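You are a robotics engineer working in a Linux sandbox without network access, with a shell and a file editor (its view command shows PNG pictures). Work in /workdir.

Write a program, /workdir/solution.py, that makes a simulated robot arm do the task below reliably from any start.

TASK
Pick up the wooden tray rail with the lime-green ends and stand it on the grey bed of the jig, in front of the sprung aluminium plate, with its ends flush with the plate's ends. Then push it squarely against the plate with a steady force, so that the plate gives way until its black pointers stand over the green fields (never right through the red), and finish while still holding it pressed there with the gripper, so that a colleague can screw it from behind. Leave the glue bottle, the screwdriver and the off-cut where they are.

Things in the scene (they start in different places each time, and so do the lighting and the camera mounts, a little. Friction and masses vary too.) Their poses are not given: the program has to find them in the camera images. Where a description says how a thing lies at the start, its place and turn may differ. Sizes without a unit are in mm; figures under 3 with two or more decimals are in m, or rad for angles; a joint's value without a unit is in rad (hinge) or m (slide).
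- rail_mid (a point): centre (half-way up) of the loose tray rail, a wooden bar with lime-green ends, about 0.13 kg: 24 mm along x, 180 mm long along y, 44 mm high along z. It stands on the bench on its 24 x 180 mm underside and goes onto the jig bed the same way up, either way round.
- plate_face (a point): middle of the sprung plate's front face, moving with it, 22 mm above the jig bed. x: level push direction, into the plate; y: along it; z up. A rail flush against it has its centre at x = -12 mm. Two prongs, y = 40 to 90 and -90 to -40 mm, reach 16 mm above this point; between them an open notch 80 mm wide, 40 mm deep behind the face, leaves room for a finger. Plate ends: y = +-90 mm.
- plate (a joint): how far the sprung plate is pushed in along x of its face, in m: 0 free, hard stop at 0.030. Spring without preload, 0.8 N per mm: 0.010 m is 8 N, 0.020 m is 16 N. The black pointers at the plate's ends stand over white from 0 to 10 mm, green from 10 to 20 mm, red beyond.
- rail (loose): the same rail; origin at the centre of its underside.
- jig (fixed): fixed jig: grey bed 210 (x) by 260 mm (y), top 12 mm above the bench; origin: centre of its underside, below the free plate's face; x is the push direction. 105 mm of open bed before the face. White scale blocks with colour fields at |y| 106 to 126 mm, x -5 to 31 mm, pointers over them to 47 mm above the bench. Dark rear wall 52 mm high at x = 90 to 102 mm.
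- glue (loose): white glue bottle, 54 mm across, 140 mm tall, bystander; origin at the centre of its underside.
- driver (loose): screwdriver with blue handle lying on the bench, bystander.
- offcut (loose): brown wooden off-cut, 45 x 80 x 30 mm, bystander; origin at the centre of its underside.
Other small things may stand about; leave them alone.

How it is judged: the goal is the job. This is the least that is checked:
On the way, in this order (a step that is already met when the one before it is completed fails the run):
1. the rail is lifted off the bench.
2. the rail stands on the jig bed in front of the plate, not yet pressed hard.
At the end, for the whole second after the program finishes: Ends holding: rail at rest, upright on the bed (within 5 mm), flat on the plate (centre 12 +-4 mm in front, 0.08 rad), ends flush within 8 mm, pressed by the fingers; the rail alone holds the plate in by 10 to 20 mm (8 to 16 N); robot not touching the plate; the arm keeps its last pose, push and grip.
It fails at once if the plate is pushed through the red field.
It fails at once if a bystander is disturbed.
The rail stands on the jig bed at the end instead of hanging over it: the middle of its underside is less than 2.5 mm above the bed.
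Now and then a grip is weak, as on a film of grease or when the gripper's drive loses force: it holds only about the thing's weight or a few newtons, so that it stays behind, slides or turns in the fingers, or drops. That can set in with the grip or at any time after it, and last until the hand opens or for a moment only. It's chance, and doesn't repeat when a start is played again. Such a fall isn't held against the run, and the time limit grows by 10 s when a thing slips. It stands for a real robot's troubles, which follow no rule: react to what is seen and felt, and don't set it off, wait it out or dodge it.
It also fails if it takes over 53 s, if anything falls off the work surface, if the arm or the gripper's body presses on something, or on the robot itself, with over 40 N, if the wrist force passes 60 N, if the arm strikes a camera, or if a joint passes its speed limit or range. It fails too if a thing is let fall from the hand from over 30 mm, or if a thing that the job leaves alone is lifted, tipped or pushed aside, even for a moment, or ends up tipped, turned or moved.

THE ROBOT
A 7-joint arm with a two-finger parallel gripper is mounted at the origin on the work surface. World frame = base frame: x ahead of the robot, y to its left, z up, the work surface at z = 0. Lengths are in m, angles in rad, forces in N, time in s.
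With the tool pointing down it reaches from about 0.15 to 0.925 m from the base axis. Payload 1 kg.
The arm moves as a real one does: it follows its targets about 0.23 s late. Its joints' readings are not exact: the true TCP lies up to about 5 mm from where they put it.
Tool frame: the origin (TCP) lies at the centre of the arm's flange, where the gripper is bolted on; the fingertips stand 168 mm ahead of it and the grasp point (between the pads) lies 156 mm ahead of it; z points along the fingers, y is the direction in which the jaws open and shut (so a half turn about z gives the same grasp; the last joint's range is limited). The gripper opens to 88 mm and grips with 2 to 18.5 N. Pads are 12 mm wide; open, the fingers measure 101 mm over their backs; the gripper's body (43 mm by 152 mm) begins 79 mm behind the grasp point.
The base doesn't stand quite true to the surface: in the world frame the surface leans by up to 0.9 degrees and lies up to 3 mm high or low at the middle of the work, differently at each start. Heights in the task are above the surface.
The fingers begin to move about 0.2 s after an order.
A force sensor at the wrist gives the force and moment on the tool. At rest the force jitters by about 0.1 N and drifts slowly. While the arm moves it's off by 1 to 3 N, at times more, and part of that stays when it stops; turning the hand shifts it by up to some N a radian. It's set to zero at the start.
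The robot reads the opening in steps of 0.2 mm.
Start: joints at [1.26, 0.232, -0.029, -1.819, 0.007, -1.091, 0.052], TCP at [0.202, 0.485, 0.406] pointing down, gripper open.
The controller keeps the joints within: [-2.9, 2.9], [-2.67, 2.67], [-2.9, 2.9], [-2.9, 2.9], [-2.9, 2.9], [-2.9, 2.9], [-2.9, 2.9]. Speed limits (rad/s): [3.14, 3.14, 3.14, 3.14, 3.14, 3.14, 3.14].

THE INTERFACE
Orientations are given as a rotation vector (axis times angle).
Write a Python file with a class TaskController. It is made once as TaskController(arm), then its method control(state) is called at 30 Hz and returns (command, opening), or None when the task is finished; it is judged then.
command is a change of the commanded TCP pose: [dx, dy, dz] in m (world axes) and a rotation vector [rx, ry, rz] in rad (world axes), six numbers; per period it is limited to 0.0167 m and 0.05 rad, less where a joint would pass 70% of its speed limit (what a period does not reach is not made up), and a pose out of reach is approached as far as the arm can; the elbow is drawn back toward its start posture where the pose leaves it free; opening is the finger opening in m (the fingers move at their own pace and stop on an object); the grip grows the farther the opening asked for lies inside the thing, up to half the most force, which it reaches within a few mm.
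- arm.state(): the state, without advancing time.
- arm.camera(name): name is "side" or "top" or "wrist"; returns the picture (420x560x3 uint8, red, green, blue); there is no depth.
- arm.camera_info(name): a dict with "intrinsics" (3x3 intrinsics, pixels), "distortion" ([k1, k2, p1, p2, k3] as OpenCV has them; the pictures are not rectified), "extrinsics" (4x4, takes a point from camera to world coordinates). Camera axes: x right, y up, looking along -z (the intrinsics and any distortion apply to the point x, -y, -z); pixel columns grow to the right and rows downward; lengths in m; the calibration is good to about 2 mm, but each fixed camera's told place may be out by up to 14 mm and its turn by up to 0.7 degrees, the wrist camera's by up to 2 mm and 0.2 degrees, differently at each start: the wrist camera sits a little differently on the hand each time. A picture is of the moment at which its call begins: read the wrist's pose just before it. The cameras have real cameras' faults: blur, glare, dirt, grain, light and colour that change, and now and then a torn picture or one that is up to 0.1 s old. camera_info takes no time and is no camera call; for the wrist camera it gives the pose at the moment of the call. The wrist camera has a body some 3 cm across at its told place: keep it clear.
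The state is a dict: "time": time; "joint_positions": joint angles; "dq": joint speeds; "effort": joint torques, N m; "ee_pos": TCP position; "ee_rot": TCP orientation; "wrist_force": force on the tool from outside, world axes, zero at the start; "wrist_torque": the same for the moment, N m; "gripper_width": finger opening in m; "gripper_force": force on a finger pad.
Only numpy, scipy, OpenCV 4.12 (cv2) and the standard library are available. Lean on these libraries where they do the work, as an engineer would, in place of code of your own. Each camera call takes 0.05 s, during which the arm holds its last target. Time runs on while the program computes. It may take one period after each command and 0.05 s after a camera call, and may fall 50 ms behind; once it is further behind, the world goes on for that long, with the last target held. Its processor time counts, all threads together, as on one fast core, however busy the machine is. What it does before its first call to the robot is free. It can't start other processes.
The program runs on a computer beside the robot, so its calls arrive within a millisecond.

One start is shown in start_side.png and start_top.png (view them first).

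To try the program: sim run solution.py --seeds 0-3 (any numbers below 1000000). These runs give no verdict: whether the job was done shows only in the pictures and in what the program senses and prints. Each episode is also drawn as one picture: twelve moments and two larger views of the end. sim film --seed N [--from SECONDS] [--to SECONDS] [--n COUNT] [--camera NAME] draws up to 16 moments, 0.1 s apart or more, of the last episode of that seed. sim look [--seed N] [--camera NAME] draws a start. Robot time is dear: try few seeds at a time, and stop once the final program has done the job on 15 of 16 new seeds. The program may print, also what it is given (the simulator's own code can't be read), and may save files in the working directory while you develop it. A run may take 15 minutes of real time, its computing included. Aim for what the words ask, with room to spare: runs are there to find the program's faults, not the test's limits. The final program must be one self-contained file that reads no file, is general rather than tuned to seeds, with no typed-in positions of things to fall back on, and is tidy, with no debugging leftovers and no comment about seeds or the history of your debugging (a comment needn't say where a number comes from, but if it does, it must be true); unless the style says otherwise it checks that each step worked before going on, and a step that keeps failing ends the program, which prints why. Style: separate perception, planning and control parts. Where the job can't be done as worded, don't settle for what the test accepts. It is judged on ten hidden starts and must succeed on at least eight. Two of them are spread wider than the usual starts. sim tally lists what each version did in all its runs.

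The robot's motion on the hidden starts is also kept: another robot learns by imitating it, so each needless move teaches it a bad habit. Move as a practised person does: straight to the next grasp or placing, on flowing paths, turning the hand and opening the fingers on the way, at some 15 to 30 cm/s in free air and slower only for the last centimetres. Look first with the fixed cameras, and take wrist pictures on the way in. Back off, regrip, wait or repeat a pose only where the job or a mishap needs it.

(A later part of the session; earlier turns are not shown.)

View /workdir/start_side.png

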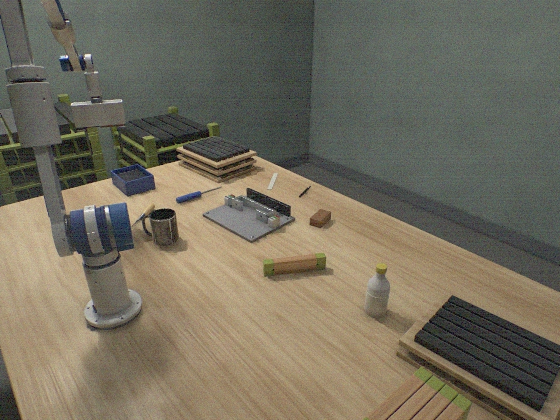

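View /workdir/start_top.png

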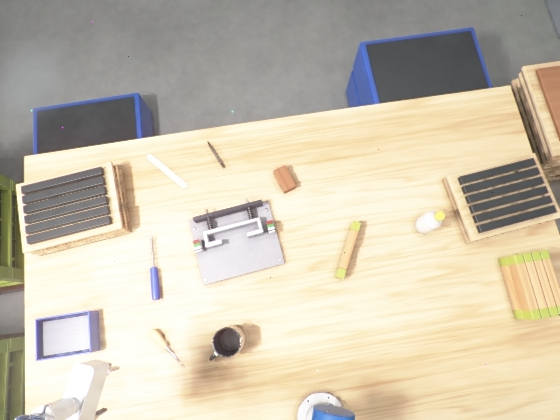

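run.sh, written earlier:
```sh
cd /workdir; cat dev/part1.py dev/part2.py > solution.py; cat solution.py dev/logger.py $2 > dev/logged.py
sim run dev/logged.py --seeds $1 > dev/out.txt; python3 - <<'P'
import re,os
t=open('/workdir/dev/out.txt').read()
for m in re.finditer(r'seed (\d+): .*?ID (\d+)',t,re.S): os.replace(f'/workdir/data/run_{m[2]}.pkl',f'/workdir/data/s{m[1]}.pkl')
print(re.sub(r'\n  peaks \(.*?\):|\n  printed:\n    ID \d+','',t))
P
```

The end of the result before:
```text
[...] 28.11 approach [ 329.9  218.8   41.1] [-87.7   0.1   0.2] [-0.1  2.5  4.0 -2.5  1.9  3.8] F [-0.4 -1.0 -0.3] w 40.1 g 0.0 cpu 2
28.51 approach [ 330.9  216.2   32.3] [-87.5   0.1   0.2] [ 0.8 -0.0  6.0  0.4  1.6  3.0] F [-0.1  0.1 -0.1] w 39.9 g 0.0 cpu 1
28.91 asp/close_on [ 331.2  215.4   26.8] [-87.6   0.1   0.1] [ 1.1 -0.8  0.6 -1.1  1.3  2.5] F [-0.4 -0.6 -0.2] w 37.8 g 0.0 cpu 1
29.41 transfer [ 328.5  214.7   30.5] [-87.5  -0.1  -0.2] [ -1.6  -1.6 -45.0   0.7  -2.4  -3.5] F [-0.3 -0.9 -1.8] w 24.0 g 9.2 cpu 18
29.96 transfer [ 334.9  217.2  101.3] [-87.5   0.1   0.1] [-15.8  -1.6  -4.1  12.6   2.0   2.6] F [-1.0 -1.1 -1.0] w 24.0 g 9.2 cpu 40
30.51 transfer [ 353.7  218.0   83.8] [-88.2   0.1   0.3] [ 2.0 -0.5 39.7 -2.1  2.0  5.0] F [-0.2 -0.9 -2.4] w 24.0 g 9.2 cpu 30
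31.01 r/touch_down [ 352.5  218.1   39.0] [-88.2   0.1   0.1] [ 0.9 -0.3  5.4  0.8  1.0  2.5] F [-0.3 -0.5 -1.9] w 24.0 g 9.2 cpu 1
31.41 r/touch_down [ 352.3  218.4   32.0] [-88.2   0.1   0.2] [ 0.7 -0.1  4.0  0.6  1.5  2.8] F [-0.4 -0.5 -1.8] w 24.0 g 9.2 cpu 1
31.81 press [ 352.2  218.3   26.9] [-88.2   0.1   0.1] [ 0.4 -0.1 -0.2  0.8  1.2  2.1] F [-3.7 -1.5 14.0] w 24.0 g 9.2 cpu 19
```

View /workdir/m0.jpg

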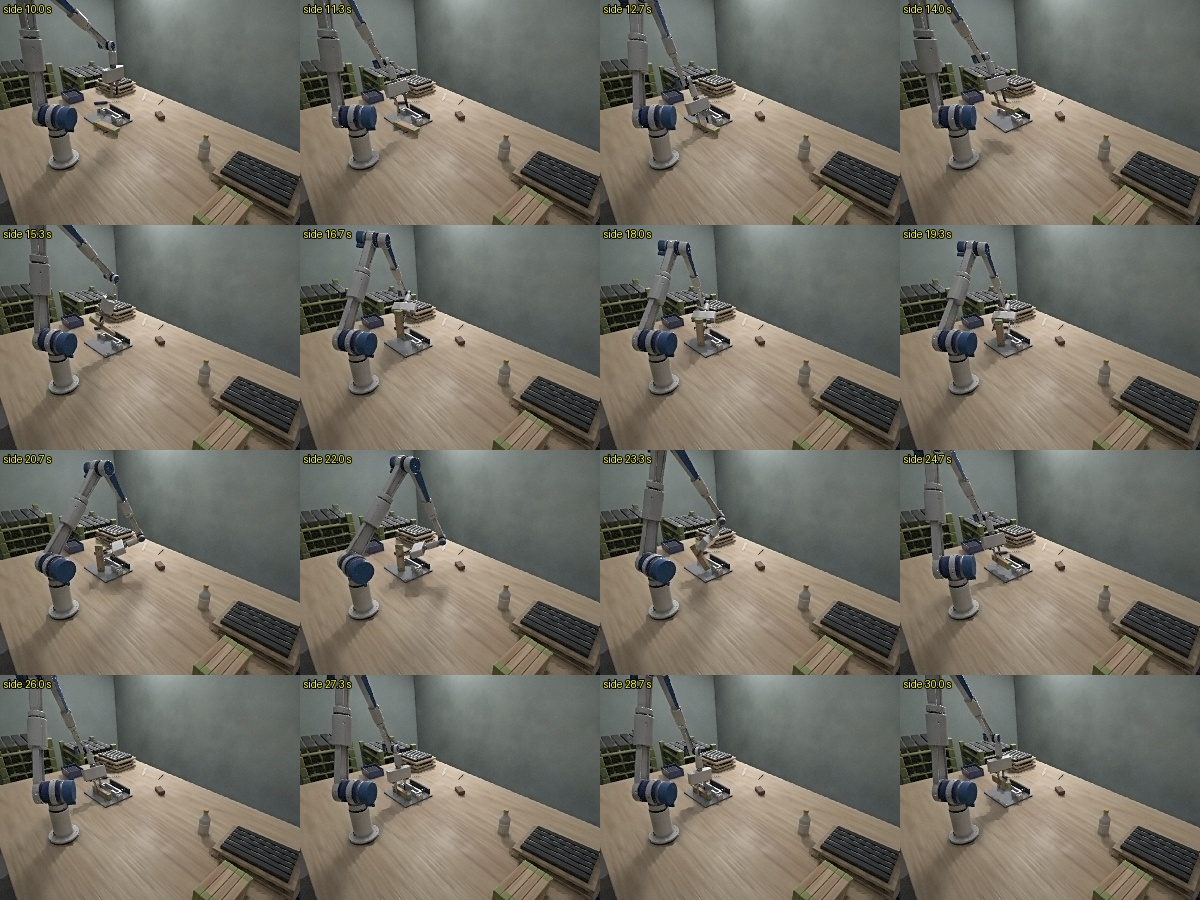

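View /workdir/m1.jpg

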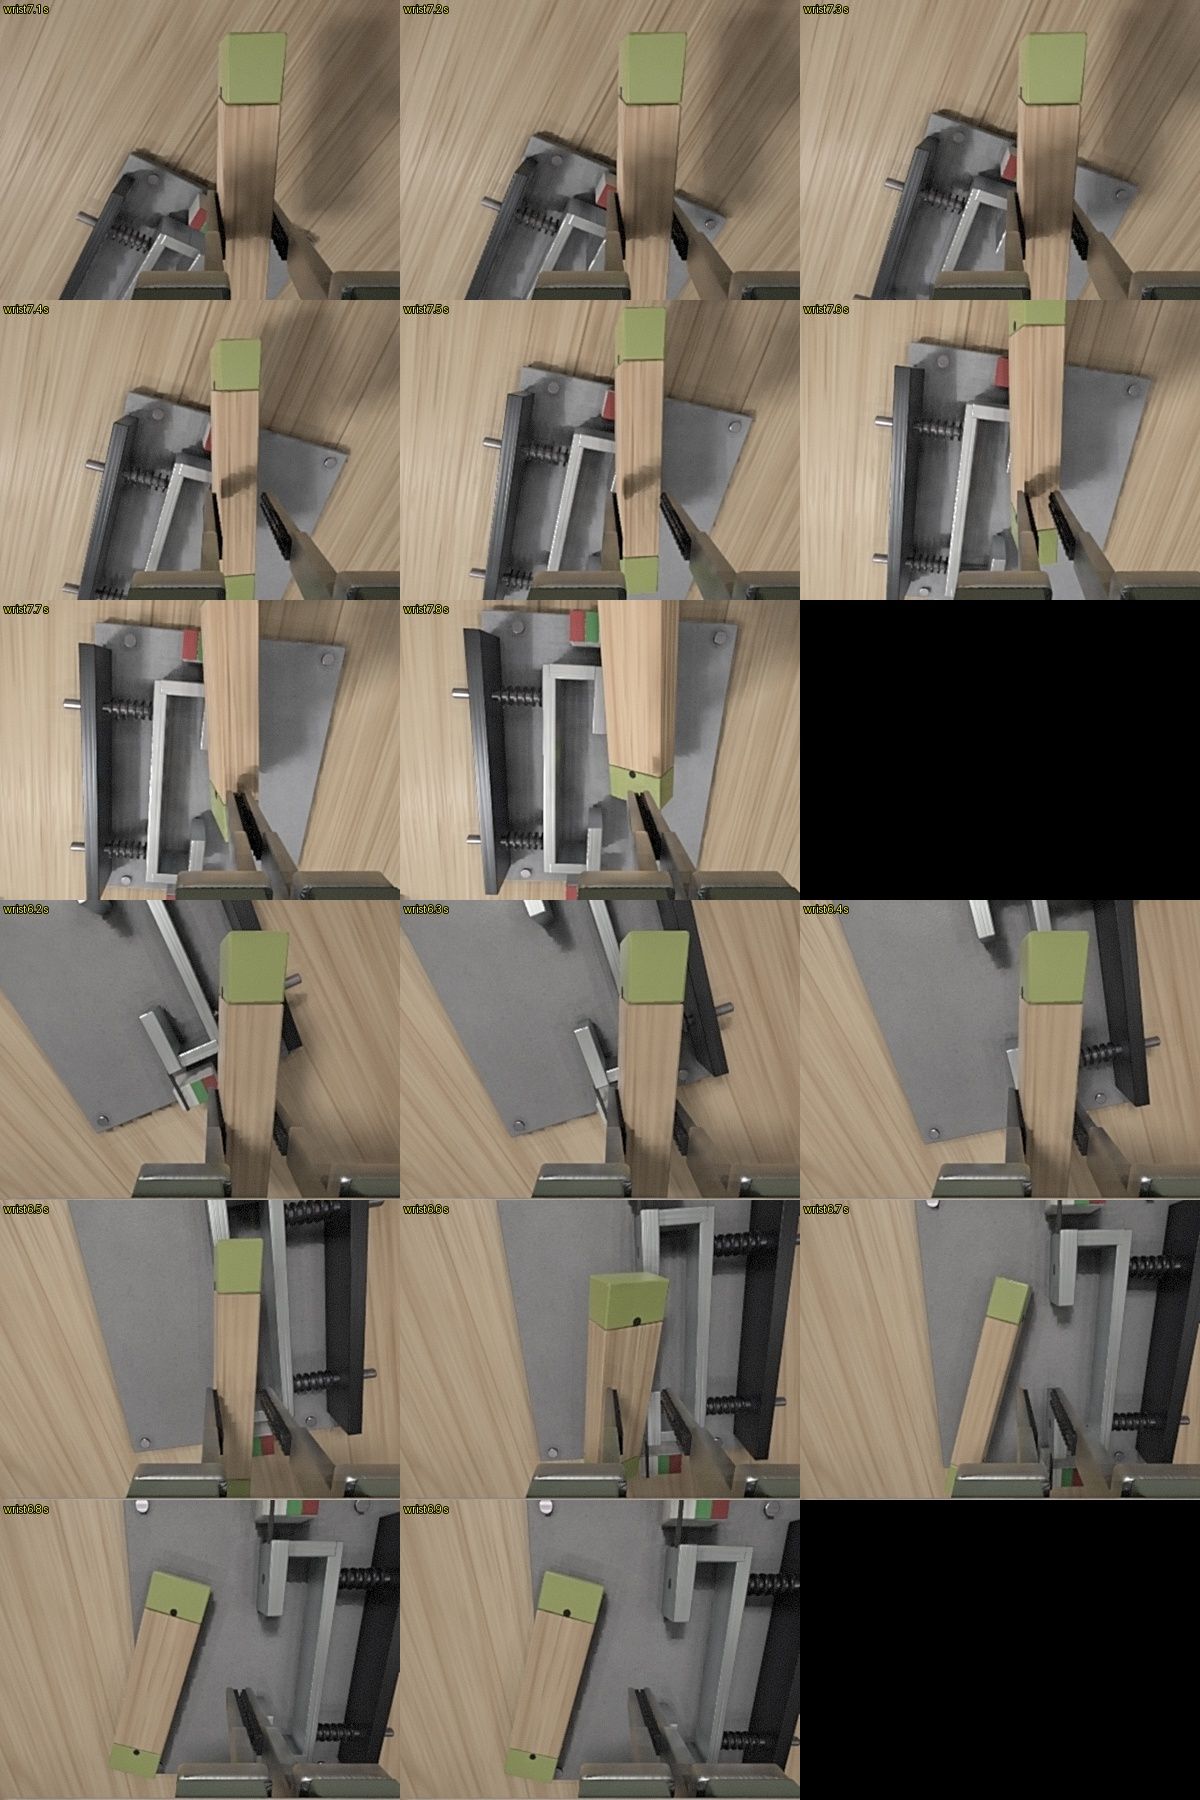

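```bash
cd /workdir; PYTHONPATH=dev python3 - <<'E'
from ed import *
s=open('dev/part2.py').read()
s=rep(s,'close_by(source, stand, 0.02)','close_by(source, stand, 0.03)')
s=rep(s,'max(source[2], stand[2] + TOUCH_MARGIN)','max(source[2], stand[2]) + TOUCH_MARGIN')
s=rep(s,'''        return min(moved, 0.03) if fit.score > LEAST_SCORE else 0.03
''','''        if self.held_score < LEAST_SCORE:
            return 0.0
        return min(moved, 0.03) if fit.score > 0.35 * self.held_score else 0.03
''')
s=rep(s,'''else self.rail.pose)

''','''else self.rail.pose)
        self.held_score = fit.score

''')
s=rep(s,'        self.last_felt = None ','        self.held_score = 0.0           # how clearly its end was seen at the grasp\n        self.last_felt = None ')
s=rep(s,'''Its top lies the way that it fell."""
''','''Its top is taken to lie the way it fell."""
        print("The rail has toppled. Which side was up is inferred from its fall: please check it.")
''')
open('dev/part2.py','w').write(s)
E
cat > dev/weak.py <<'E'

_L=TaskController
class TaskController(_L):
    t0=None; over=False
    def control(s,st):
        r=super().control(st)
        ph,d=WHEN
        if r and s.t0 is None and s.ph==ph: s.t0=st['time']+d
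        if r and s.t0 and st['time']>s.t0 and not s.over:
            if r[1]>0: s.over=True
            else: r=(r[0],0.02395)
        return r
E
(cat dev/weak.py; echo "WHEN=('press',1.3)") > dev/w1.py; (cat dev/weak.py; echo "WHEN=('transfer',1.0)") > dev/w2.py
echo "_Base.approach.__defaults__=((0.016,0,0,0,0,0),)" > dev/off.py
bash dev/run.sh 9 dev/w1.py; bash dev/run.sh 10 dev/w2.py; bash dev/run.sh 2,7 dev/off.py; python3 dev/ends.py 9 10 2 7
```

View /workdir/m1.jpg

```text
seed 9: ran (12.83 s, 0.18 s of it while the program computed) {'wrist_N': 18.32, 'joint_speed': 0.37}
    Holding: plate in by 15.5 mm, ends off by -0.1 mm.
seed 9 drawn, picture: /workdir/pics/film_25_9.png
1 run

seed 10: ran (15.92 s, 0.17 s of it while the program computed) {'wrist_N': 14.05, 'joint_speed': 0.44}
    8.1 s: the grip gave way while pressing
    Holding: plate in by 13.0 mm, ends off by -0.0 mm.
seed 10 drawn, picture: /workdir/pics/film_26_10.png
1 run

seed 2: ran (12.64 s, 0.12 s of it while the program computed) {'wrist_N': 18.13, 'joint_speed': 0.34}
    Holding: plate in by 13.4 mm, ends off by -1.0 mm.
seed 7: ran (12.68 s, 0.1 s of it while the program computed) {'wrist_N': 19.05, 'joint_speed': 0.39}
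    Holding: plate in by 16.2 mm, ends off by -0.6 mm.
seed 2 drawn, picture: /workdir/pics/film_28_2.png
seed 7 drawn, picture: /workdir/pics/film_28_7.png
2 run

9 rail [  2.3   0.4  30.2] 0.58 plate [ 15.5   0.5] 0.68 base [-0.1 -0.0] 0.61 F [-15.0   1.1   5.0] top z 109 minscore [0.54, 0.46]
10 rail [  2.1   0.1  29.8] 0.90 plate [ 13.0   0.1] 0.77 base [ 0.2  0.0] 0.85 F [-12.5   1.5   6.1] top z 108 minscore [0.46, 0.66]
2 rail [ 2.3 -0.0 30.7] 0.74 plate [ 13.3   1.2] 0.70 base [-0.1  1.6] 0.84 F [-14.7   2.2   9.1] top z 109 minscore [0.47, 0.69]
7 rail [ 1.0 -1.3 28.9] 0.82 plate [16.2 -0.7] 0.79 base [-0.7 -0.6] 0.55 F [-14.3  -1.0   4.0] top z 109 minscore [0.58, 0.51]
```

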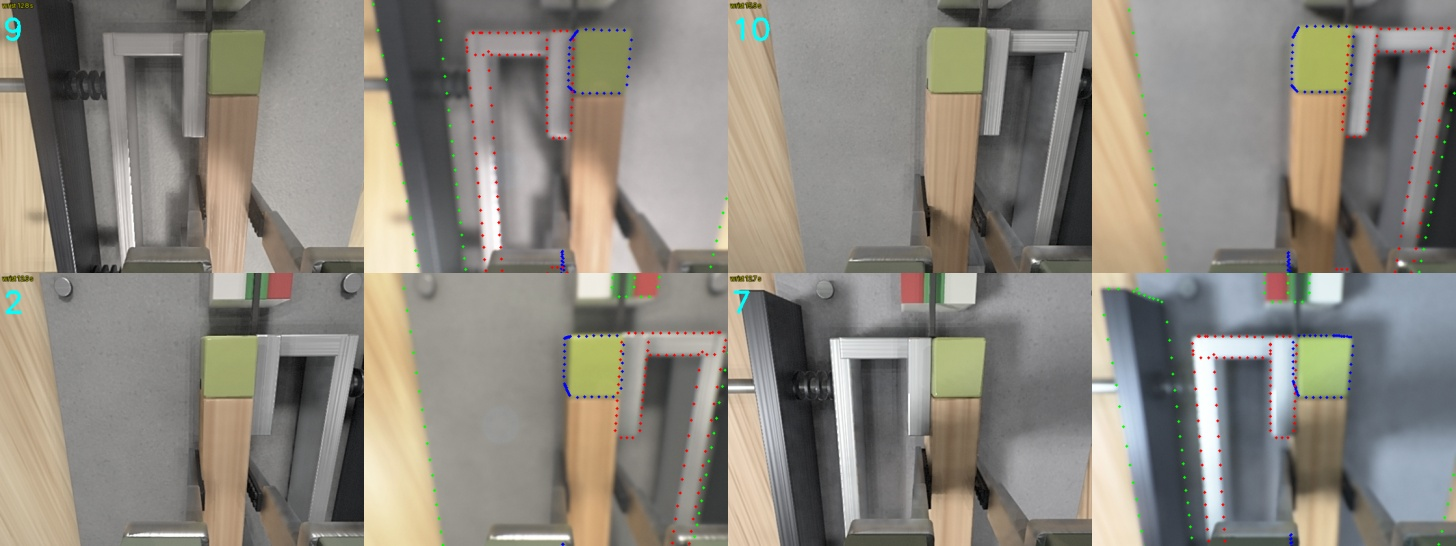

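```bash
cd /workdir; PYTHONPATH=dev python3 - <<'E'
from ed import *
s=open('dev/part2.py').read()
s=between(s,'''        if self.held is not None and self.holding():
            stand =''','        self.gap = NARROW_GAP','''        last = self.rail.pose
        if self.held is not None:
            stand = stand_place(self.jig.pose, self.held, self.jig_yaw)
            at_plate = close_by(self.place, stand, 0.06)
            if self.holding() and at_plate and self.travel() > -STAND_OFF / 2:
                back = at_height(stand, self.place[2]) - self.path.goal
                yield from self.wait_until(self.path.move(self.now, back, speed=0.06) + ARM_LAG)
            if self.holding() and not isinstance(trouble, Slip):
                self.jig = Track(JIG, self.jig.pose)
                return
            if self.holding() or at_plate:
                last = (self.tool if self.holding() else tool_pose(stand)) @ self.held
''')
open('dev/part2.py','w').write(s)
E
cat > dev/drop.py <<'E'

_L=TaskController
class TaskController(_L):
    t0=None; te=None
    def control(s,st):
        if s.te:
            if st['time']<s.te+1.5: return np.zeros(6),0.
            p=s.place; s.sense(st); print('after hold: moved',((s.place-p)[:3]*1e3).round(2),'F',(s.force-s.free_force).round(1)); return None
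        r=super().control(st)
        if r is None: s.te=st['time']; return np.zeros(6),0.
        if s.t0 is None and s.ph=='transfer':
            d=0.7+0.7*(int(s.id)%97)/97; s.t0=st['time']+d; print('inject drop %.2f s into transfer'%d)
        if s.t0 and s.t0<st['time']<s.t0+.15: r=(r[0],0.026)
        return r
E
bash dev/run.sh 12-15 dev/drop.py; sed -n '/= planning/,$p' solution.py
```

```text
seed 12: ran (22.67 s, 0.08 s of it while the program computed) {'wrist_N': 14.87, 'joint_speed': 0.2}
    inject drop 1.28 s into transfer
    6.6 s: the rail has left the fingers
    12.2 s: the rail slips as it is lifted
    Holding: plate in by 15.2 mm, ends off by 2.1 mm.
    after hold: moved [ 0.02 -0.01  0.  ] F [-13.8   5.1   4.1]
seed 13: ran (39.51 s, 0.07 s of it while the program computed) {'wrist_N': 10.6, 'joint_speed': 0.49}
    inject drop 0.91 s into transfer
    6.1 s: the rail has left the fingers
    The rail has toppled. Which side was up is inferred from its fall: please check it.
    12.4 s: the rail met something on its way
    The rail has toppled. Which side was up is inferred from its fall: please check it.
    18.5 s: the rail met something on its way
    The rail has toppled. Which side was up is inferred from its fall: please check it.
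    24.6 s: the rail met something on its way
    The rail has toppled. Which side was up is inferred from its fall: please check it.
    30.6 s: the rail met something on its way
    The rail has toppled. Which side was up is inferred from its fall: please check it.
    36.7 s: the rail met something on its way
    Giving up after 6 attempts: the rail met something on its way
    after hold: moved [0.09 0.05 0.04] F [-2.3 -1.1  7.5]
seed 14: ran (43.3 s, 0.1 s of it while the program computed) {'wrist_N': 15.08, 'joint_speed': 0.61}
    inject drop 0.81 s into transfer
    6.4 s: the rail has left the fingers
    The rail has toppled. Which side was up is inferred from its fall: please check it.
    13.8 s: the rail met something on its way
    The rail has toppled. Which side was up is inferred from its fall: please check it.
    Holding: plate in by 12.9 mm, ends off by -0.5 mm.
    after hold: moved [ 0.24  0.04 -0.09] F [-13.5  -0.5   7.6]
seed 15: ran (37.22 s, 0.07 s of it while the program computed) {'wrist_N': 13.76, 'joint_speed': 0.44}
    inject drop 0.92 s into transfer
    5.6 s: the rail has left the fingers
    The rail has toppled. Which side was up is inferred from its fall: please check it.
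    Holding: plate in by 13.5 mm, ends off by -0.6 mm.
    after hold: moved [0.01 0.01 0.  ] F [-12.6   3.7   5. ]
seed 12 drawn, picture: /workdir/pics/film_32_12.png
seed 13 drawn, picture: /workdir/pics/film_32_13.png
seed 14 drawn, picture: /workdir/pics/film_32_14.png
seed 15 drawn, picture: /workdir/pics/film_32_15.png
4 run

# ========================================================================== planning

# The hand's place is planned as (x, y, z) of the grasp point and (yaw, pitch, roll) from pointing down.
TRAVEL_SPEED, VERTICAL_SPEED, TOUCH_SPEED, PUSH_SPEED = 0.28, 0.20, 0.014, 0.035
TURN_SPEED, WRIST_SPEED = 1.0, 1.2
LOOK_HEIGHT = 0.165         # grasp point above the bench: both rail ends in view, fingers over the bottle
LOW_CARRY, HIGH_CARRY = 0.085, 0.165    # rail's underside: over the jig, over the bottle
WIDE_GAP, NARROW_GAP = 0.015, 0.008     # between each open pad and the rail: as found, after a mishap
FULL_OPENING = 0.088
STAND_OFF = 0.016           # gap to the plate at which the rail is stood down
TOUCH_MARGIN = 0.005        # height from which the rail is felt down
PRESS_DEPTH = 0.015         # middle of the green field
SEAT_FORCE = 5.0            # keeps the rail flat on the bed
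WRIST_RANGE = 2.55
MIDDLE_GRIP = (0, 0, 0, 0, 0, 0)
# Grip for tipping the rail on end, off-centre and leaning so that the camera stays clear of the jig.
TIPPING_GRIP = (-0.02, 0, 0.005, 0, -0.35, 0)
UP = np.array([0, 0, 1.0, 0, 0, 0])


def wrist_turn(start, end):
    """About how far the last joint turns between two places."""
    return wrap(np.arctan2(end[1], end[0]) - np.arctan2(start[1], start[0])) - (end[3] - start[3])


class Path:
    """The hand's target as a sum of smooth strokes, which may overlap and so blend."""

    def __init__(self, place):
        self.hold(place)

    def hold(self, place):
        self.goal, self.strokes = np.array(place, float), []

    def move(self, now, change, speed=TRAVEL_SPEED, ramp=0.5):
        """Add a stroke and return the time at which it ends."""
        cruise = max(np.linalg.norm(change[:3]) / speed, np.linalg.norm(change[3:]) / TURN_SPEED,
                     abs(wrist_turn(self.goal, self.goal + change)) / WRIST_SPEED, 0.1)
        self.strokes.append((now, cruise, ramp, np.array(change)))
        self.goal = self.goal + change
        return now + cruise + ramp

    def steer(self, now, goal):
        """Bend the strokes under way toward a slightly different goal."""
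        if np.any(goal != self.goal):
            self.move(now, goal - self.goal, speed=0.1, ramp=0.25)

    def brake(self, now, ramp=0.2):
        place = self.at(now)
        run_out = (self.at(now + PERIOD) - place) / PERIOD * ramp / 2
        self.goal, self.strokes = place + run_out, [(now - ramp, ramp, ramp, 2 * run_out)]

    def at(self, now):
        def eased(time, ramp):
            part = np.clip(time / ramp, 0, 1)
            return ramp * (part ** 3 - part ** 4 / 2) + max(time - ramp, 0)

        self.strokes = [stroke for stroke in self.strokes if now < sum(stroke[:3]) + 1]
        return self.goal - sum(change * (1 - (eased(now - start, ramp) - eased(now - start - cruise, ramp)) / cruise)
                               for start, cruise, ramp, change in self.strokes)


def tool_pose(place):
    grasp = make_pose(place[:3], Rotation.from_euler("ZYX", place[3:]).as_rotvec())
    return grasp @ make_pose((0, 0, GRASP_REACH), (np.pi, 0, 0))


def place_of(tool, near_yaw):
    yaw, pitch, roll = Rotation.from_matrix(tool[:3, :3] * (1, -1, -1)).as_euler("ZYX")
    return np.r_[apply(tool, (0, 0, GRASP_REACH)), near_yaw + wrap(yaw - near_yaw), pitch, roll]


def grasp_place(rail, near_yaw, grip=MIDDLE_GRIP):
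    """Jaws square across the rail, by the half turn closest to `near_yaw`; `grip` is relative to its middle."""
    quarter = np.copysign(np.pi / 2, wrap(near_yaw - yaw_of(rail)))
    return place_of(rail @ level_pose(0, 0, 0, quarter) @ tool_pose(grip), near_yaw)


def stand_place(jig, held, near_yaw):
    """Where the hand stands the rail, whose pose in the tool's frame is `held`, before the plate."""
    rail = tool_pose((0, 0, 0, near_yaw, 0, 0)) @ held
    turn = wrap(yaw_of(jig) - yaw_of(rail), np.pi)
    centre = apply(jig, (-RAIL_WIDTH / 2 - STAND_OFF, 0, BED_HEIGHT + RAIL_HEIGHT / 2))
    return np.r_[centre - apply(level_pose(0, 0, 0, turn), rail[:3, 3]), near_yaw + turn, 0, 0]


def righting_places(jig, side):
    """Hand places that right a lying rail whose top is to the hand's left (`side` 1) or right (-1).

    On the open bed: the rail on end, the same with the hand a quarter turn round it, the rail
    upright, and the usual grasp on it there.
    """
    def on_bed(height, turn, tip, grip=TIPPING_GRIP):
        rail = jig @ level_pose(-0.05, 0, BED_HEIGHT + height / 2, turn) @ make_pose((0, 0, 0), (0, tip, 0))
        return place_of(rail @ tool_pose(grip), yaw_of(jig) + turn)

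    eighth = side * np.pi / 4
    return (on_bed(RAIL_LENGTH, -eighth, np.pi / 2), on_bed(RAIL_LENGTH, eighth, np.pi / 2),
            on_bed(RAIL_HEIGHT, 2 * eighth, 0), on_bed(RAIL_HEIGHT, 2 * eighth, 0, MIDDLE_GRIP))


def at_height(place, height):
    return place + UP * (height - place[2])


def close_by(a, b, distance):
    """Whether two places are nearly the same apart from their height."""
    return np.linalg.norm(a[:2] - b[:2]) < distance and abs(a[3] - b[3]) < 0.15


def choose_yaws(place, wrist_joint, rail, jig):
    """Hand yaws at the rail and at the jig that turn least and keep the last joint in range."""
    def choices(pose):
        yaws = grasp_place(pose, place[3])[3] + np.pi * np.arange(-1, 2)
        return [yaw for yaw in yaws if abs(wrist_joint + wrist_turn(place, (*pose[:3, 3], yaw))) < WRIST_RANGE]

    return min(product(choices(rail), choices(jig)),
               key=lambda yaws: abs(yaws[0] - place[3]) + 1.5 * abs(yaws[1] - yaws[0]))


def carry_height(start, end, clutter):
    """Carry low, where a slip does least harm, unless the rail would sweep over something."""
    places = np.linspace(start, end, 20)
    offsets = clutter[:, None] - places[:, :2]
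    cos, sin = np.cos(places[:, 3]), np.sin(places[:, 3])
    along = abs(offsets[..., 0] * cos + offsets[..., 1] * sin) - RAIL_LENGTH / 2
    across = abs(offsets[..., 1] * cos - offsets[..., 0] * sin) - RAIL_WIDTH / 2
    return HIGH_CARRY if np.any(np.maximum(along, across) < 0.025) else LOW_CARRY


# =========================================================================== control

MAX_STEP, MAX_TURN, MAX_WRIST_STEP = 0.016, 0.048, 0.064    # per period, within what the arm accepts
PICTURE_INTERVAL = 0.17
FIRM_GRIP = 5.0
TOUCH_FORCE, BUMP_FORCE = 2.2, 8.0
SLIP_LIMIT = 0.007
PUSH_DIP = 0.0002           # m per N by which the arm's give lowers the hand as it pushes
ATTEMPTS = 6


class Mishap(Exception):
    """A step did not work."""


class Slip(Mishap):
    """The rail is not held as it should be, and must be gripped anew."""


class Follower:
    """Turns targets into commands, and keeps account of where the arm has been told to go."""

    DELAY, SMOOTHING = 0.148, 0.109     # the arm's response to its target

    def __init__(self, now, place):
        self.sent = self.expected = place
        self.times, self.targets = deque([now], maxlen=12), deque([place], maxlen=12)
        self.time = now

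    def command(self, now, target):
        step = target - self.sent
        change = self.tool_change(step)
        step /= max(1, np.linalg.norm(change[:3]) / MAX_STEP, np.linalg.norm(change[3:]) / MAX_TURN,
                    abs(wrist_turn(self.sent, target)) / MAX_WRIST_STEP)
        change = self.tool_change(step)
        self.sent = self.sent + step
        self.times.append(now)
        self.targets.append(self.sent)
        return change

    def tool_change(self, step):
        old, new = tool_pose(self.sent), tool_pose(self.sent + step)
        return np.r_[new[:3, 3] - old[:3, 3], Rotation.from_matrix(new[:3, :3] @ old[:3, :3].T).as_rotvec()]

    def predict(self, now):
        then = (now + self.time) / 2 - self.DELAY
        delayed = np.array([np.interp(then, self.times, axis) for axis in np.transpose(self.targets)])
        self.expected = delayed + (self.expected - delayed) * np.exp((self.time - now) / self.SMOOTHING)
        self.time = now

    def reconcile(self, place, speed, turn_rate):
        """In free air, a lasting gap to the expected place is motion that the arm has dropped."""
        gap = place - self.expected
        noise = (0.0007 + 0.012 * speed + 0.003 * turn_rate) * np.array([1, 1, 1, 4, 4, 4])
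        lost = 0.25 * (gap - np.clip(gap, -noise, noise))
        self.sent, self.expected = self.sent + lost, self.expected + lost
        self.targets = deque((target + lost for target in self.targets), maxlen=self.targets.maxlen)


class TaskController:
    """Runs the job as a generator that yields once per control period."""

    def __init__(self, arm):
        self.arm = arm
        self.fixed_cameras = [Camera(arm, "top"), Camera(arm, "side")]
        self.wrist_camera = Camera(arm, "wrist")
        self.place = np.zeros(6)
        self.history = deque(maxlen=24)
        self.sense(arm.state())
        self.home = self.place
        self.path = Path(self.place)
        self.follower = Follower(self.now, self.place)
        self.opening = self.width
        self.picture_time = -np.inf
        self.free_force = np.zeros(3)   # wrist force with the rail hanging free
        self.held = None                # the rail's pose in the tool's frame
        self.held_score = 0.0           # how clearly its end was seen at the grasp
        self.last_felt = None           # the hand's place when it last felt the rail
        self.gap = WIDE_GAP
        self.rail = self.jig = self.clutter = self.jig_yaw = None
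        self.steps = self.job()

    def control(self, state):
        self.sense(state)
        self.follower.predict(self.now)
        if self.holding() and self.grip > 0.2:
            self.last_felt = self.place
        try:
            next(self.steps)
        except StopIteration:
            return None
        now = self.arm.state()["time"]
        return self.follower.command(now, self.path.at(now + PERIOD)), self.opening

    # ---- sensing

    def sense(self, state):
        self.now, self.force = state["time"], np.array(state["wrist_force"])
        self.width, self.grip = state["gripper_width"], state["gripper_force"]
        self.wrist_joint = state["joint_positions"][-1]
        self.tool = make_pose(state["ee_pos"], state["ee_rot"])
        self.place = place_of(self.tool, self.place[3])
        if not self.history or self.now > self.history[-1][0] + PERIOD / 2:
            self.history.append((self.now, self.place, self.force))

    def rates(self):
        """Speed and turn rate of the hand."""
        (then, before, _), (now, after, _) = self.history[-2], self.history[-1]
        velocity = (after - before) / (now - then)
        return np.linalg.norm(velocity[:3]), np.linalg.norm(velocity[3:])

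    def recent_force(self, count):
        return np.median([force for _, _, force in self.history][-count:], axis=0)

    def bumped(self):
        return self.force[2] - self.recent_force(24)[2] > BUMP_FORCE

    def picture_due(self):
        return self.now >= self.picture_time + PICTURE_INTERVAL

    def wrist_view(self):
        self.sense(self.arm.state())
        self.picture_time = self.now
        view = self.wrist_camera.look()
        hide_hand(view, self.tool, self.width)
        return view

    def holding(self):
        return self.opening == 0 and self.width > RAIL_WIDTH - 0.005

    def check_holding(self):
        if not self.holding():
            raise Slip("the rail has left the fingers")

    def slip_in(self, view):
        """How far the rail's visible end has moved in the hand since the grasp, up to 30 mm."""
        expected = self.tool @ self.held
        fit = refine(view, RAIL, expected, IN_HAND)
        hide_rail(view, fit.pose)
        moved = np.linalg.norm(seen_end(fit.pose, self.tool) - seen_end(expected, self.tool))
        if self.held_score < LEAST_SCORE:
            return 0.0
        return min(moved, 0.03) if fit.score > 0.35 * self.held_score else 0.03

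    # ---- basic moves

    def wait_until(self, time):
        while self.now < time:
            yield

    def go(self, goal, speed=TRAVEL_SPEED, settle=ARM_LAG):
        """Move through free air; with a negative `settle` the next move blends into this one."""
        end = self.path.move(self.now, goal - self.path.goal, speed) + settle
        while self.now < end:
            self.follower.reconcile(self.place, *self.rates())
            yield

    def open_to(self, opening):
        self.opening, self.held = opening, None
        deadline = self.now + 1
        while abs(self.width - opening) > 0.004 and self.now < deadline:
< truncated lines 333-355 >
...elf.path.hold(self.place)
                raise Slip("the rail met something on its way")
            yield

    def touch_down(self, speed, lowest):
        """Lower the rail until it is felt to stand; False if the hand gets to `lowest` first."""
        while self.place[2] > lowest:
            self.check_holding()
            self.free_force = self.recent_force(16)
            if self.bumped() or (self.rates()[0] < 0.06 and self.force[2] - self.free_force[2] > TOUCH_FORCE):
                break
            self.path.goal = self.path.goal - UP * speed * PERIOD
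            yield
        self.path.hold(at_height(self.follower.sent, self.place[2]))
        felt = self.place[2] > lowest
        yield
        return felt

    # ---- the job

    def job(self):
        trouble = None
        for _ in range(ATTEMPTS):
            try:
                yield from (self.recover(trouble) if self.rail else self.survey())
                if self.rail.model is LYING_RAIL:
                    yield from self.look_at_jig()
                    yield from self.approach(2 * self.gap + RAIL_HEIGHT, TIPPING_GRIP)
                    yield from self.set_upright()
                if not self.holding():
                    yield from self.approach(2 * self.gap + RAIL_WIDTH)
                    yield from self.grasp()
                yield from self.transfer()
                yield from self.press()
                yield from self.inspect()
                return
            except Mishap as mishap:
                print(f"{self.now:.1f} s: {mishap}")
                trouble = mishap
                self.path.brake(self.now)
                yield
        print(f"Giving up after {ATTEMPTS} attempts: {trouble}")

    def survey(self):
        """Find the rail and the jig with the fixed cameras."""
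        views = [camera.look() for camera in self.fixed_cameras]
        rail, jig = find_rail(*views), find_jig(views)
        if rail is None or jig is None:
            raise Mishap(f"the fixed cameras do not show the {'rail' if rail is None else 'jig'}")
        self.rail = Track(RAIL, level_pose(*rail[:2, 3], RAIL_HEIGHT / 2, yaw_of(rail)))
        self.jig = Track(JIG, level_pose(*jig[:2, 3], 0, yaw_of(jig)))
        self.clutter = find_clutter(views[0], rail, jig)
        yield

    def approach(self, opening, grip=MIDDLE_GRIP):
        """Sweep down onto the rail, correcting the aim with wrist pictures on the way."""
        yaw, self.jig_yaw = choose_yaws(self.place, self.wrist_joint, self.rail.pose, self.jig.pose)
        goal = grasp_place(self.rail.pose, yaw, grip)
        hover = self.path.goal[2] if self.rail.sure and close_by(self.place, goal, 0.015) else LOOK_HEIGHT
        speed = VERTICAL_SPEED * self.gap / WIDE_GAP
        self.opening = opening
        overhead = self.path.move(self.now, at_height(goal, hover) - self.path.goal)
        down = None
        while down is None or self.now < down + 0.05:
            self.follower.reconcile(self.place, *self.rates())
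            if self.picture_due() and self.now > overhead - 0.8 and self.place[2] > self.rail.pose[2, 3] + 0.06:
                self.rail.update(self.wrist_view(), *self.rates())
            goal = grasp_place(self.rail.pose, yaw, grip)
            if down is None:
                if self.rail.sure and self.now > overhead - 0.4:
                    down = self.path.move(self.now, UP * (goal[2] - hover), speed, ramp=0.6)
                elif self.now > overhead + 1.2:
                    raise Mishap("the wrist camera does not find the rail")
                else:
                    goal = at_height(goal, hover)
            elif self.bumped():
                self.path.hold(self.place + 0.003 * UP)
                raise Mishap("the fingers met something on the way down")
            self.path.steer(self.now, goal)
            yield

    def grasp(self):
        """Close on the rail and note how it sits in the hand."""
        yield from self.close_on(RAIL_WIDTH)
        fit = refine(self.wrist_view(), RAIL, self.rail.pose, JUST_GRASPED)
        self.held = np.linalg.inv(self.tool) @ (fit.pose if fit.score > LEAST_SCORE else self.rail.pose)
        self.held_score = fit.score

    def transfer(self):
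        """Lift the rail, carry it over in one arc and stand it on the bed."""
        source, stand = self.place, stand_place(self.jig.pose, self.held, self.jig_yaw)
        if self.jig.sure and close_by(source, stand, 0.03):
            top = max(source[2], stand[2]) + TOUCH_MARGIN
        else:
            top = carry_height(source, stand, self.clutter) + RAIL_HEIGHT / 2
        risen = self.path.move(self.now, UP * (top - self.path.goal[2]), VERTICAL_SPEED, ramp=0.4)
        overhead = down = None
        slips = deque([0.0, 0.0], maxlen=2)
        while down is None or self.now < down - 0.1:
            self.follower.reconcile(self.place, *self.rates())
            if self.picture_due():
                view = self.wrist_view()
                slips.append(self.slip_in(view))
                if overhead and self.now > overhead - 1.0:
                    self.jig.update(view, *self.rates())
            self.check_holding()
            if (min(slips) > SLIP_LIMIT or self.grip < FIRM_GRIP) and close_by(self.follower.sent, source, 0.008):
                self.path.hold(at_height(source, self.place[2]))
                yield from self.touch_down(0.05, source[2] + 0.003)
                raise Slip("the rail slips as it is lifted")
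            stand = stand_place(self.jig.pose, self.held, self.jig_yaw)
            goal = stand + max(TOUCH_MARGIN, min(slips)) * UP
            above = at_height(goal, top)
            if overhead is None:
                if self.now > risen - 0.3 and slips[-1] < SLIP_LIMIT:
                    overhead = self.path.move(self.now, above - self.path.goal)
            elif down is None:
                self.path.steer(self.now, above)
                if self.jig.sure and self.now > overhead - 0.3:
                    down = self.path.move(self.now, goal - above, VERTICAL_SPEED, ramp=0.6)
                elif self.now > overhead + 1.5:
                    raise Mishap("the wrist camera does not find the jig")
            elif self.bumped():
                break
            else:
                self.path.steer(self.now, goal)
            yield
        if not (yield from self.touch_down(TOUCH_SPEED, stand[2] - 0.018)):
            raise Mishap("the bed is not felt under the rail")
        if all(self.slip_in(self.wrist_view()) > SLIP_LIMIT for _ in range(2)):
            raise Slip("the rail has moved in the fingers")
        if self.place[2] > stand[2] + 0.014:
            raise Mishap("the rail came down on something above the bed")

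    def check_grip(self):
        if not self.holding() or self.grip < FIRM_GRIP or self.width > RAIL_WIDTH + 0.004:
            raise Slip("the grip gave way while pressing")

    def travel(self):
        """How far the rail's back is past the free plate's face."""
        return (np.linalg.inv(self.jig.pose) @ self.tool @ self.held)[0, 3] + RAIL_WIDTH / 2

    def press(self):
        """Slide the rail into the plate until travel and force both put the pointers in the green."""
        forward = np.r_[self.jig.pose[:3, 0], 0, 0, 0]
        floor, deadline = self.place[2] - 0.003, self.now + 8
        drags, speed, steady, last_push = [0.0], 0.0, 0, 0.0
        while steady < 10:
            self.check_grip()
            force = self.recent_force(3) - self.free_force
            push, by_travel = -force @ forward[:3], self.travel()
            if -STAND_OFF + 0.003 < by_travel < -0.003:
                drags.append(push)
            by_force = (push - np.clip(np.median(drags), -1, 3)) / SPRING_RATE
            if abs(by_force - max(by_travel, 0)) > 0.009 or self.now > deadline:
                raise Mishap(f"the plate does not give as it should: {push:.1f} N at {1000 * by_travel:.0f} mm")

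            remaining = PRESS_DEPTH - (2 * by_travel + by_force) / 3
            arrived = abs(remaining) < (0.0015 if speed == 0 else 0.0005)
            wanted = 0 if arrived else np.clip(2.2 * remaining + 0.003 * np.sign(remaining), -0.01, PUSH_SPEED)
            speed = min(wanted, speed + 0.15 * PERIOD)
            rise = np.clip(0.0006 * (force[2] - SEAT_FORCE), -0.004, 0.004) * PERIOD
            sunk = self.place[2] < floor
            if sunk:
                rise = max(rise, 0)
            if by_travel > 0 and force[2] > SEAT_FORCE - 1:
                rise += PUSH_DIP * (push - last_push)
            self.path.goal = self.path.goal + speed * PERIOD * forward + rise * UP
            seated = force[2] < SEAT_FORCE + 3 and (force[2] > SEAT_FORCE - 2 or sunk)
            steady, last_push = (steady + 1 if arrived and seated else 0), push
            yield

    def inspect(self):
        """Confirm by eye that the ends are flush and that the plate stands in the green."""
        for _ in range(3):
            view = self.wrist_view()
            yield
            self.check_grip()
            result = measure_joint(view, self.tool @ self.held, self.jig.pose, self.travel())
            if result and abs(result.overhang) < 0.005 and abs(result.depth - PRESS_DEPTH) < 0.004:
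                print(f"Holding: plate in by {1000 * result.depth:.1f} mm, ends off by {1000 * result.overhang:.1f} mm.")
                return
        if result:
            self.held = np.linalg.inv(self.tool) @ result.rail
            raise Mishap(f"plate in by {1000 * result.depth:.1f} mm, ends off by {1000 * result.overhang:.1f} mm")
        print("Holding by travel and force; the wrist camera could not confirm it.")

    # ---- mishaps

    def recover(self, trouble):
        """Get back to a state from which the job can go on: rail well held, or let go and located."""
        last = self.rail.pose
        if self.held is not None:
            stand = stand_place(self.jig.pose, self.held, self.jig_yaw)
            at_plate = close_by(self.place, stand, 0.06)
            if self.holding() and at_plate and self.travel() > -STAND_OFF / 2:
                back = at_height(stand, self.place[2]) - self.path.goal
                yield from self.wait_until(self.path.move(self.now, back, speed=0.06) + ARM_LAG)
            if self.holding() and not isinstance(trouble, Slip):
                self.jig = Track(JIG, self.jig.pose)
                return
            if self.holding() or at_plate:
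                last = (self.tool if self.holding() else tool_pose(stand)) @ self.held
        self.gap = NARROW_GAP
        yield from self.open_to(min(max(self.width, RAIL_WIDTH) + 2 * self.gap, FULL_OPENING))
        if not (isinstance(trouble, Slip) and (yield from self.look_between_fingers(last))):
            yield from self.seek(grasp_place(last, self.place[3]) if self.last_felt is None else self.last_felt)

    def look_between_fingers(self, guess):
        """Whether the rail is seen to stand right under the open hand; if so it is tracked there."""
        if not close_by(self.place, grasp_place(guess, self.place[3]), 0.03):
            return False
        track = Track(RAIL, guess)
        for _ in range(4):
            track.update(self.wrist_view(), *self.rates(), least_score=0.5)
            yield
            if track.sure:
                if abs(track.pose[2, 3] - guess[2, 3]) > 0.015:
                    return False
                self.rail = track
                return close_by(self.place, grasp_place(track.pose, self.place[3]), 0.015)
        return False

    def seek(self, place):
        """Look for the rail over `place`, then from higher up, then where the top camera shows it."""
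        for stage, height in enumerate(LOOK_HEIGHT + np.array([0.04, 0.16, 0.04])):
            if stage == 2:
                yield from self.go(self.home)
                found = find_fallen_rail(self.fixed_cameras[0].look())
                yield
                if not found:
                    break
                place = grasp_place(found[1], choose_yaws(self.place, self.wrist_joint, found[1], self.jig.pose)[0])
            if self.path.goal[2] < LOOK_HEIGHT:
                yield from self.go(at_height(self.path.goal, height), settle=-0.4)
            yield from self.go(np.r_[place[:2], height, place[3], 0, 0])
            found = find_fallen_rail(self.wrist_view())
            yield
            if found:
                self.rail = Track(*found)
                for _ in range(2):
                    self.rail.update(self.wrist_view(), *self.rates())
                    yield
                return
        raise Mishap("the rail is nowhere to be seen")

    def look_at_jig(self):
        """Pin the jig down with the wrist camera, going no further toward it than that takes."""
        if self.jig.sure:
            return
        end = self.path.move(self.now, np.r_[self.jig.pose[:2, 3] - self.path.goal[:2], 0, 0, 0, 0])
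        while not self.jig.sure:
            if self.now > end + 1:
                raise Mishap("the wrist camera does not find the jig")
            if self.picture_due():
                self.jig.update(self.wrist_view(), *self.rates())
            yield
        self.path.brake(self.now)

    def set_upright(self):
        """Right a toppled rail by way of standing it on end. Its top is taken to lie the way it fell."""
        print("The rail has toppled. Which side was up is inferred from its fall: please check it.")
        fall = self.rail.pose[:2, 3] - (self.place if self.last_felt is None else self.last_felt)[:2]
        side = np.copysign(1, fall @ (-np.sin(self.place[3]), np.cos(self.place[3])))
        on_end, turned, upright, regrasp = righting_places(self.jig.pose, side)
        yield from self.close_on(RAIL_HEIGHT)
        yield from self.carry_to(at_height(self.path.goal, on_end[2] + 0.06), settle=-0.5)
        yield from self.carry_to(on_end + 0.06 * UP, settle=-0.3)
        yield from self.put_down(on_end, FULL_OPENING)
        error = self.place[2] - on_end[2]
        yield from self.go(turned + error * UP, settle=0.1)
        yield from self.close_on(RAIL_WIDTH)
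        yield from self.carry_to(self.path.goal + 0.015 * UP, settle=-0.2)
        yield from self.carry_to(at_height(upright, LOW_CARRY + RAIL_HEIGHT / 2), settle=-0.3)
        yield from self.put_down(upright + error * UP, RAIL_WIDTH + 2 * WIDE_GAP)
        yield from self.go(regrasp + (self.place[2] - upright[2] + 0.01) * UP)
        self.rail = Track(RAIL, level_pose(*self.place[:2], self.place[2] - 0.01, self.place[3] + np.pi / 2))
        if not (yield from self.look_between_fingers(self.rail.pose)):
            raise Mishap("the rail does not stand where it was put")

    def put_down(self, place, opening):
        yield from self.carry_to(place + 0.012 * UP)
        if not (yield from self.touch_down(TOUCH_SPEED, place[2] - 0.015)):
            raise Slip("the bed is not felt under the rail")
        yield from self.open_to(opening)
```

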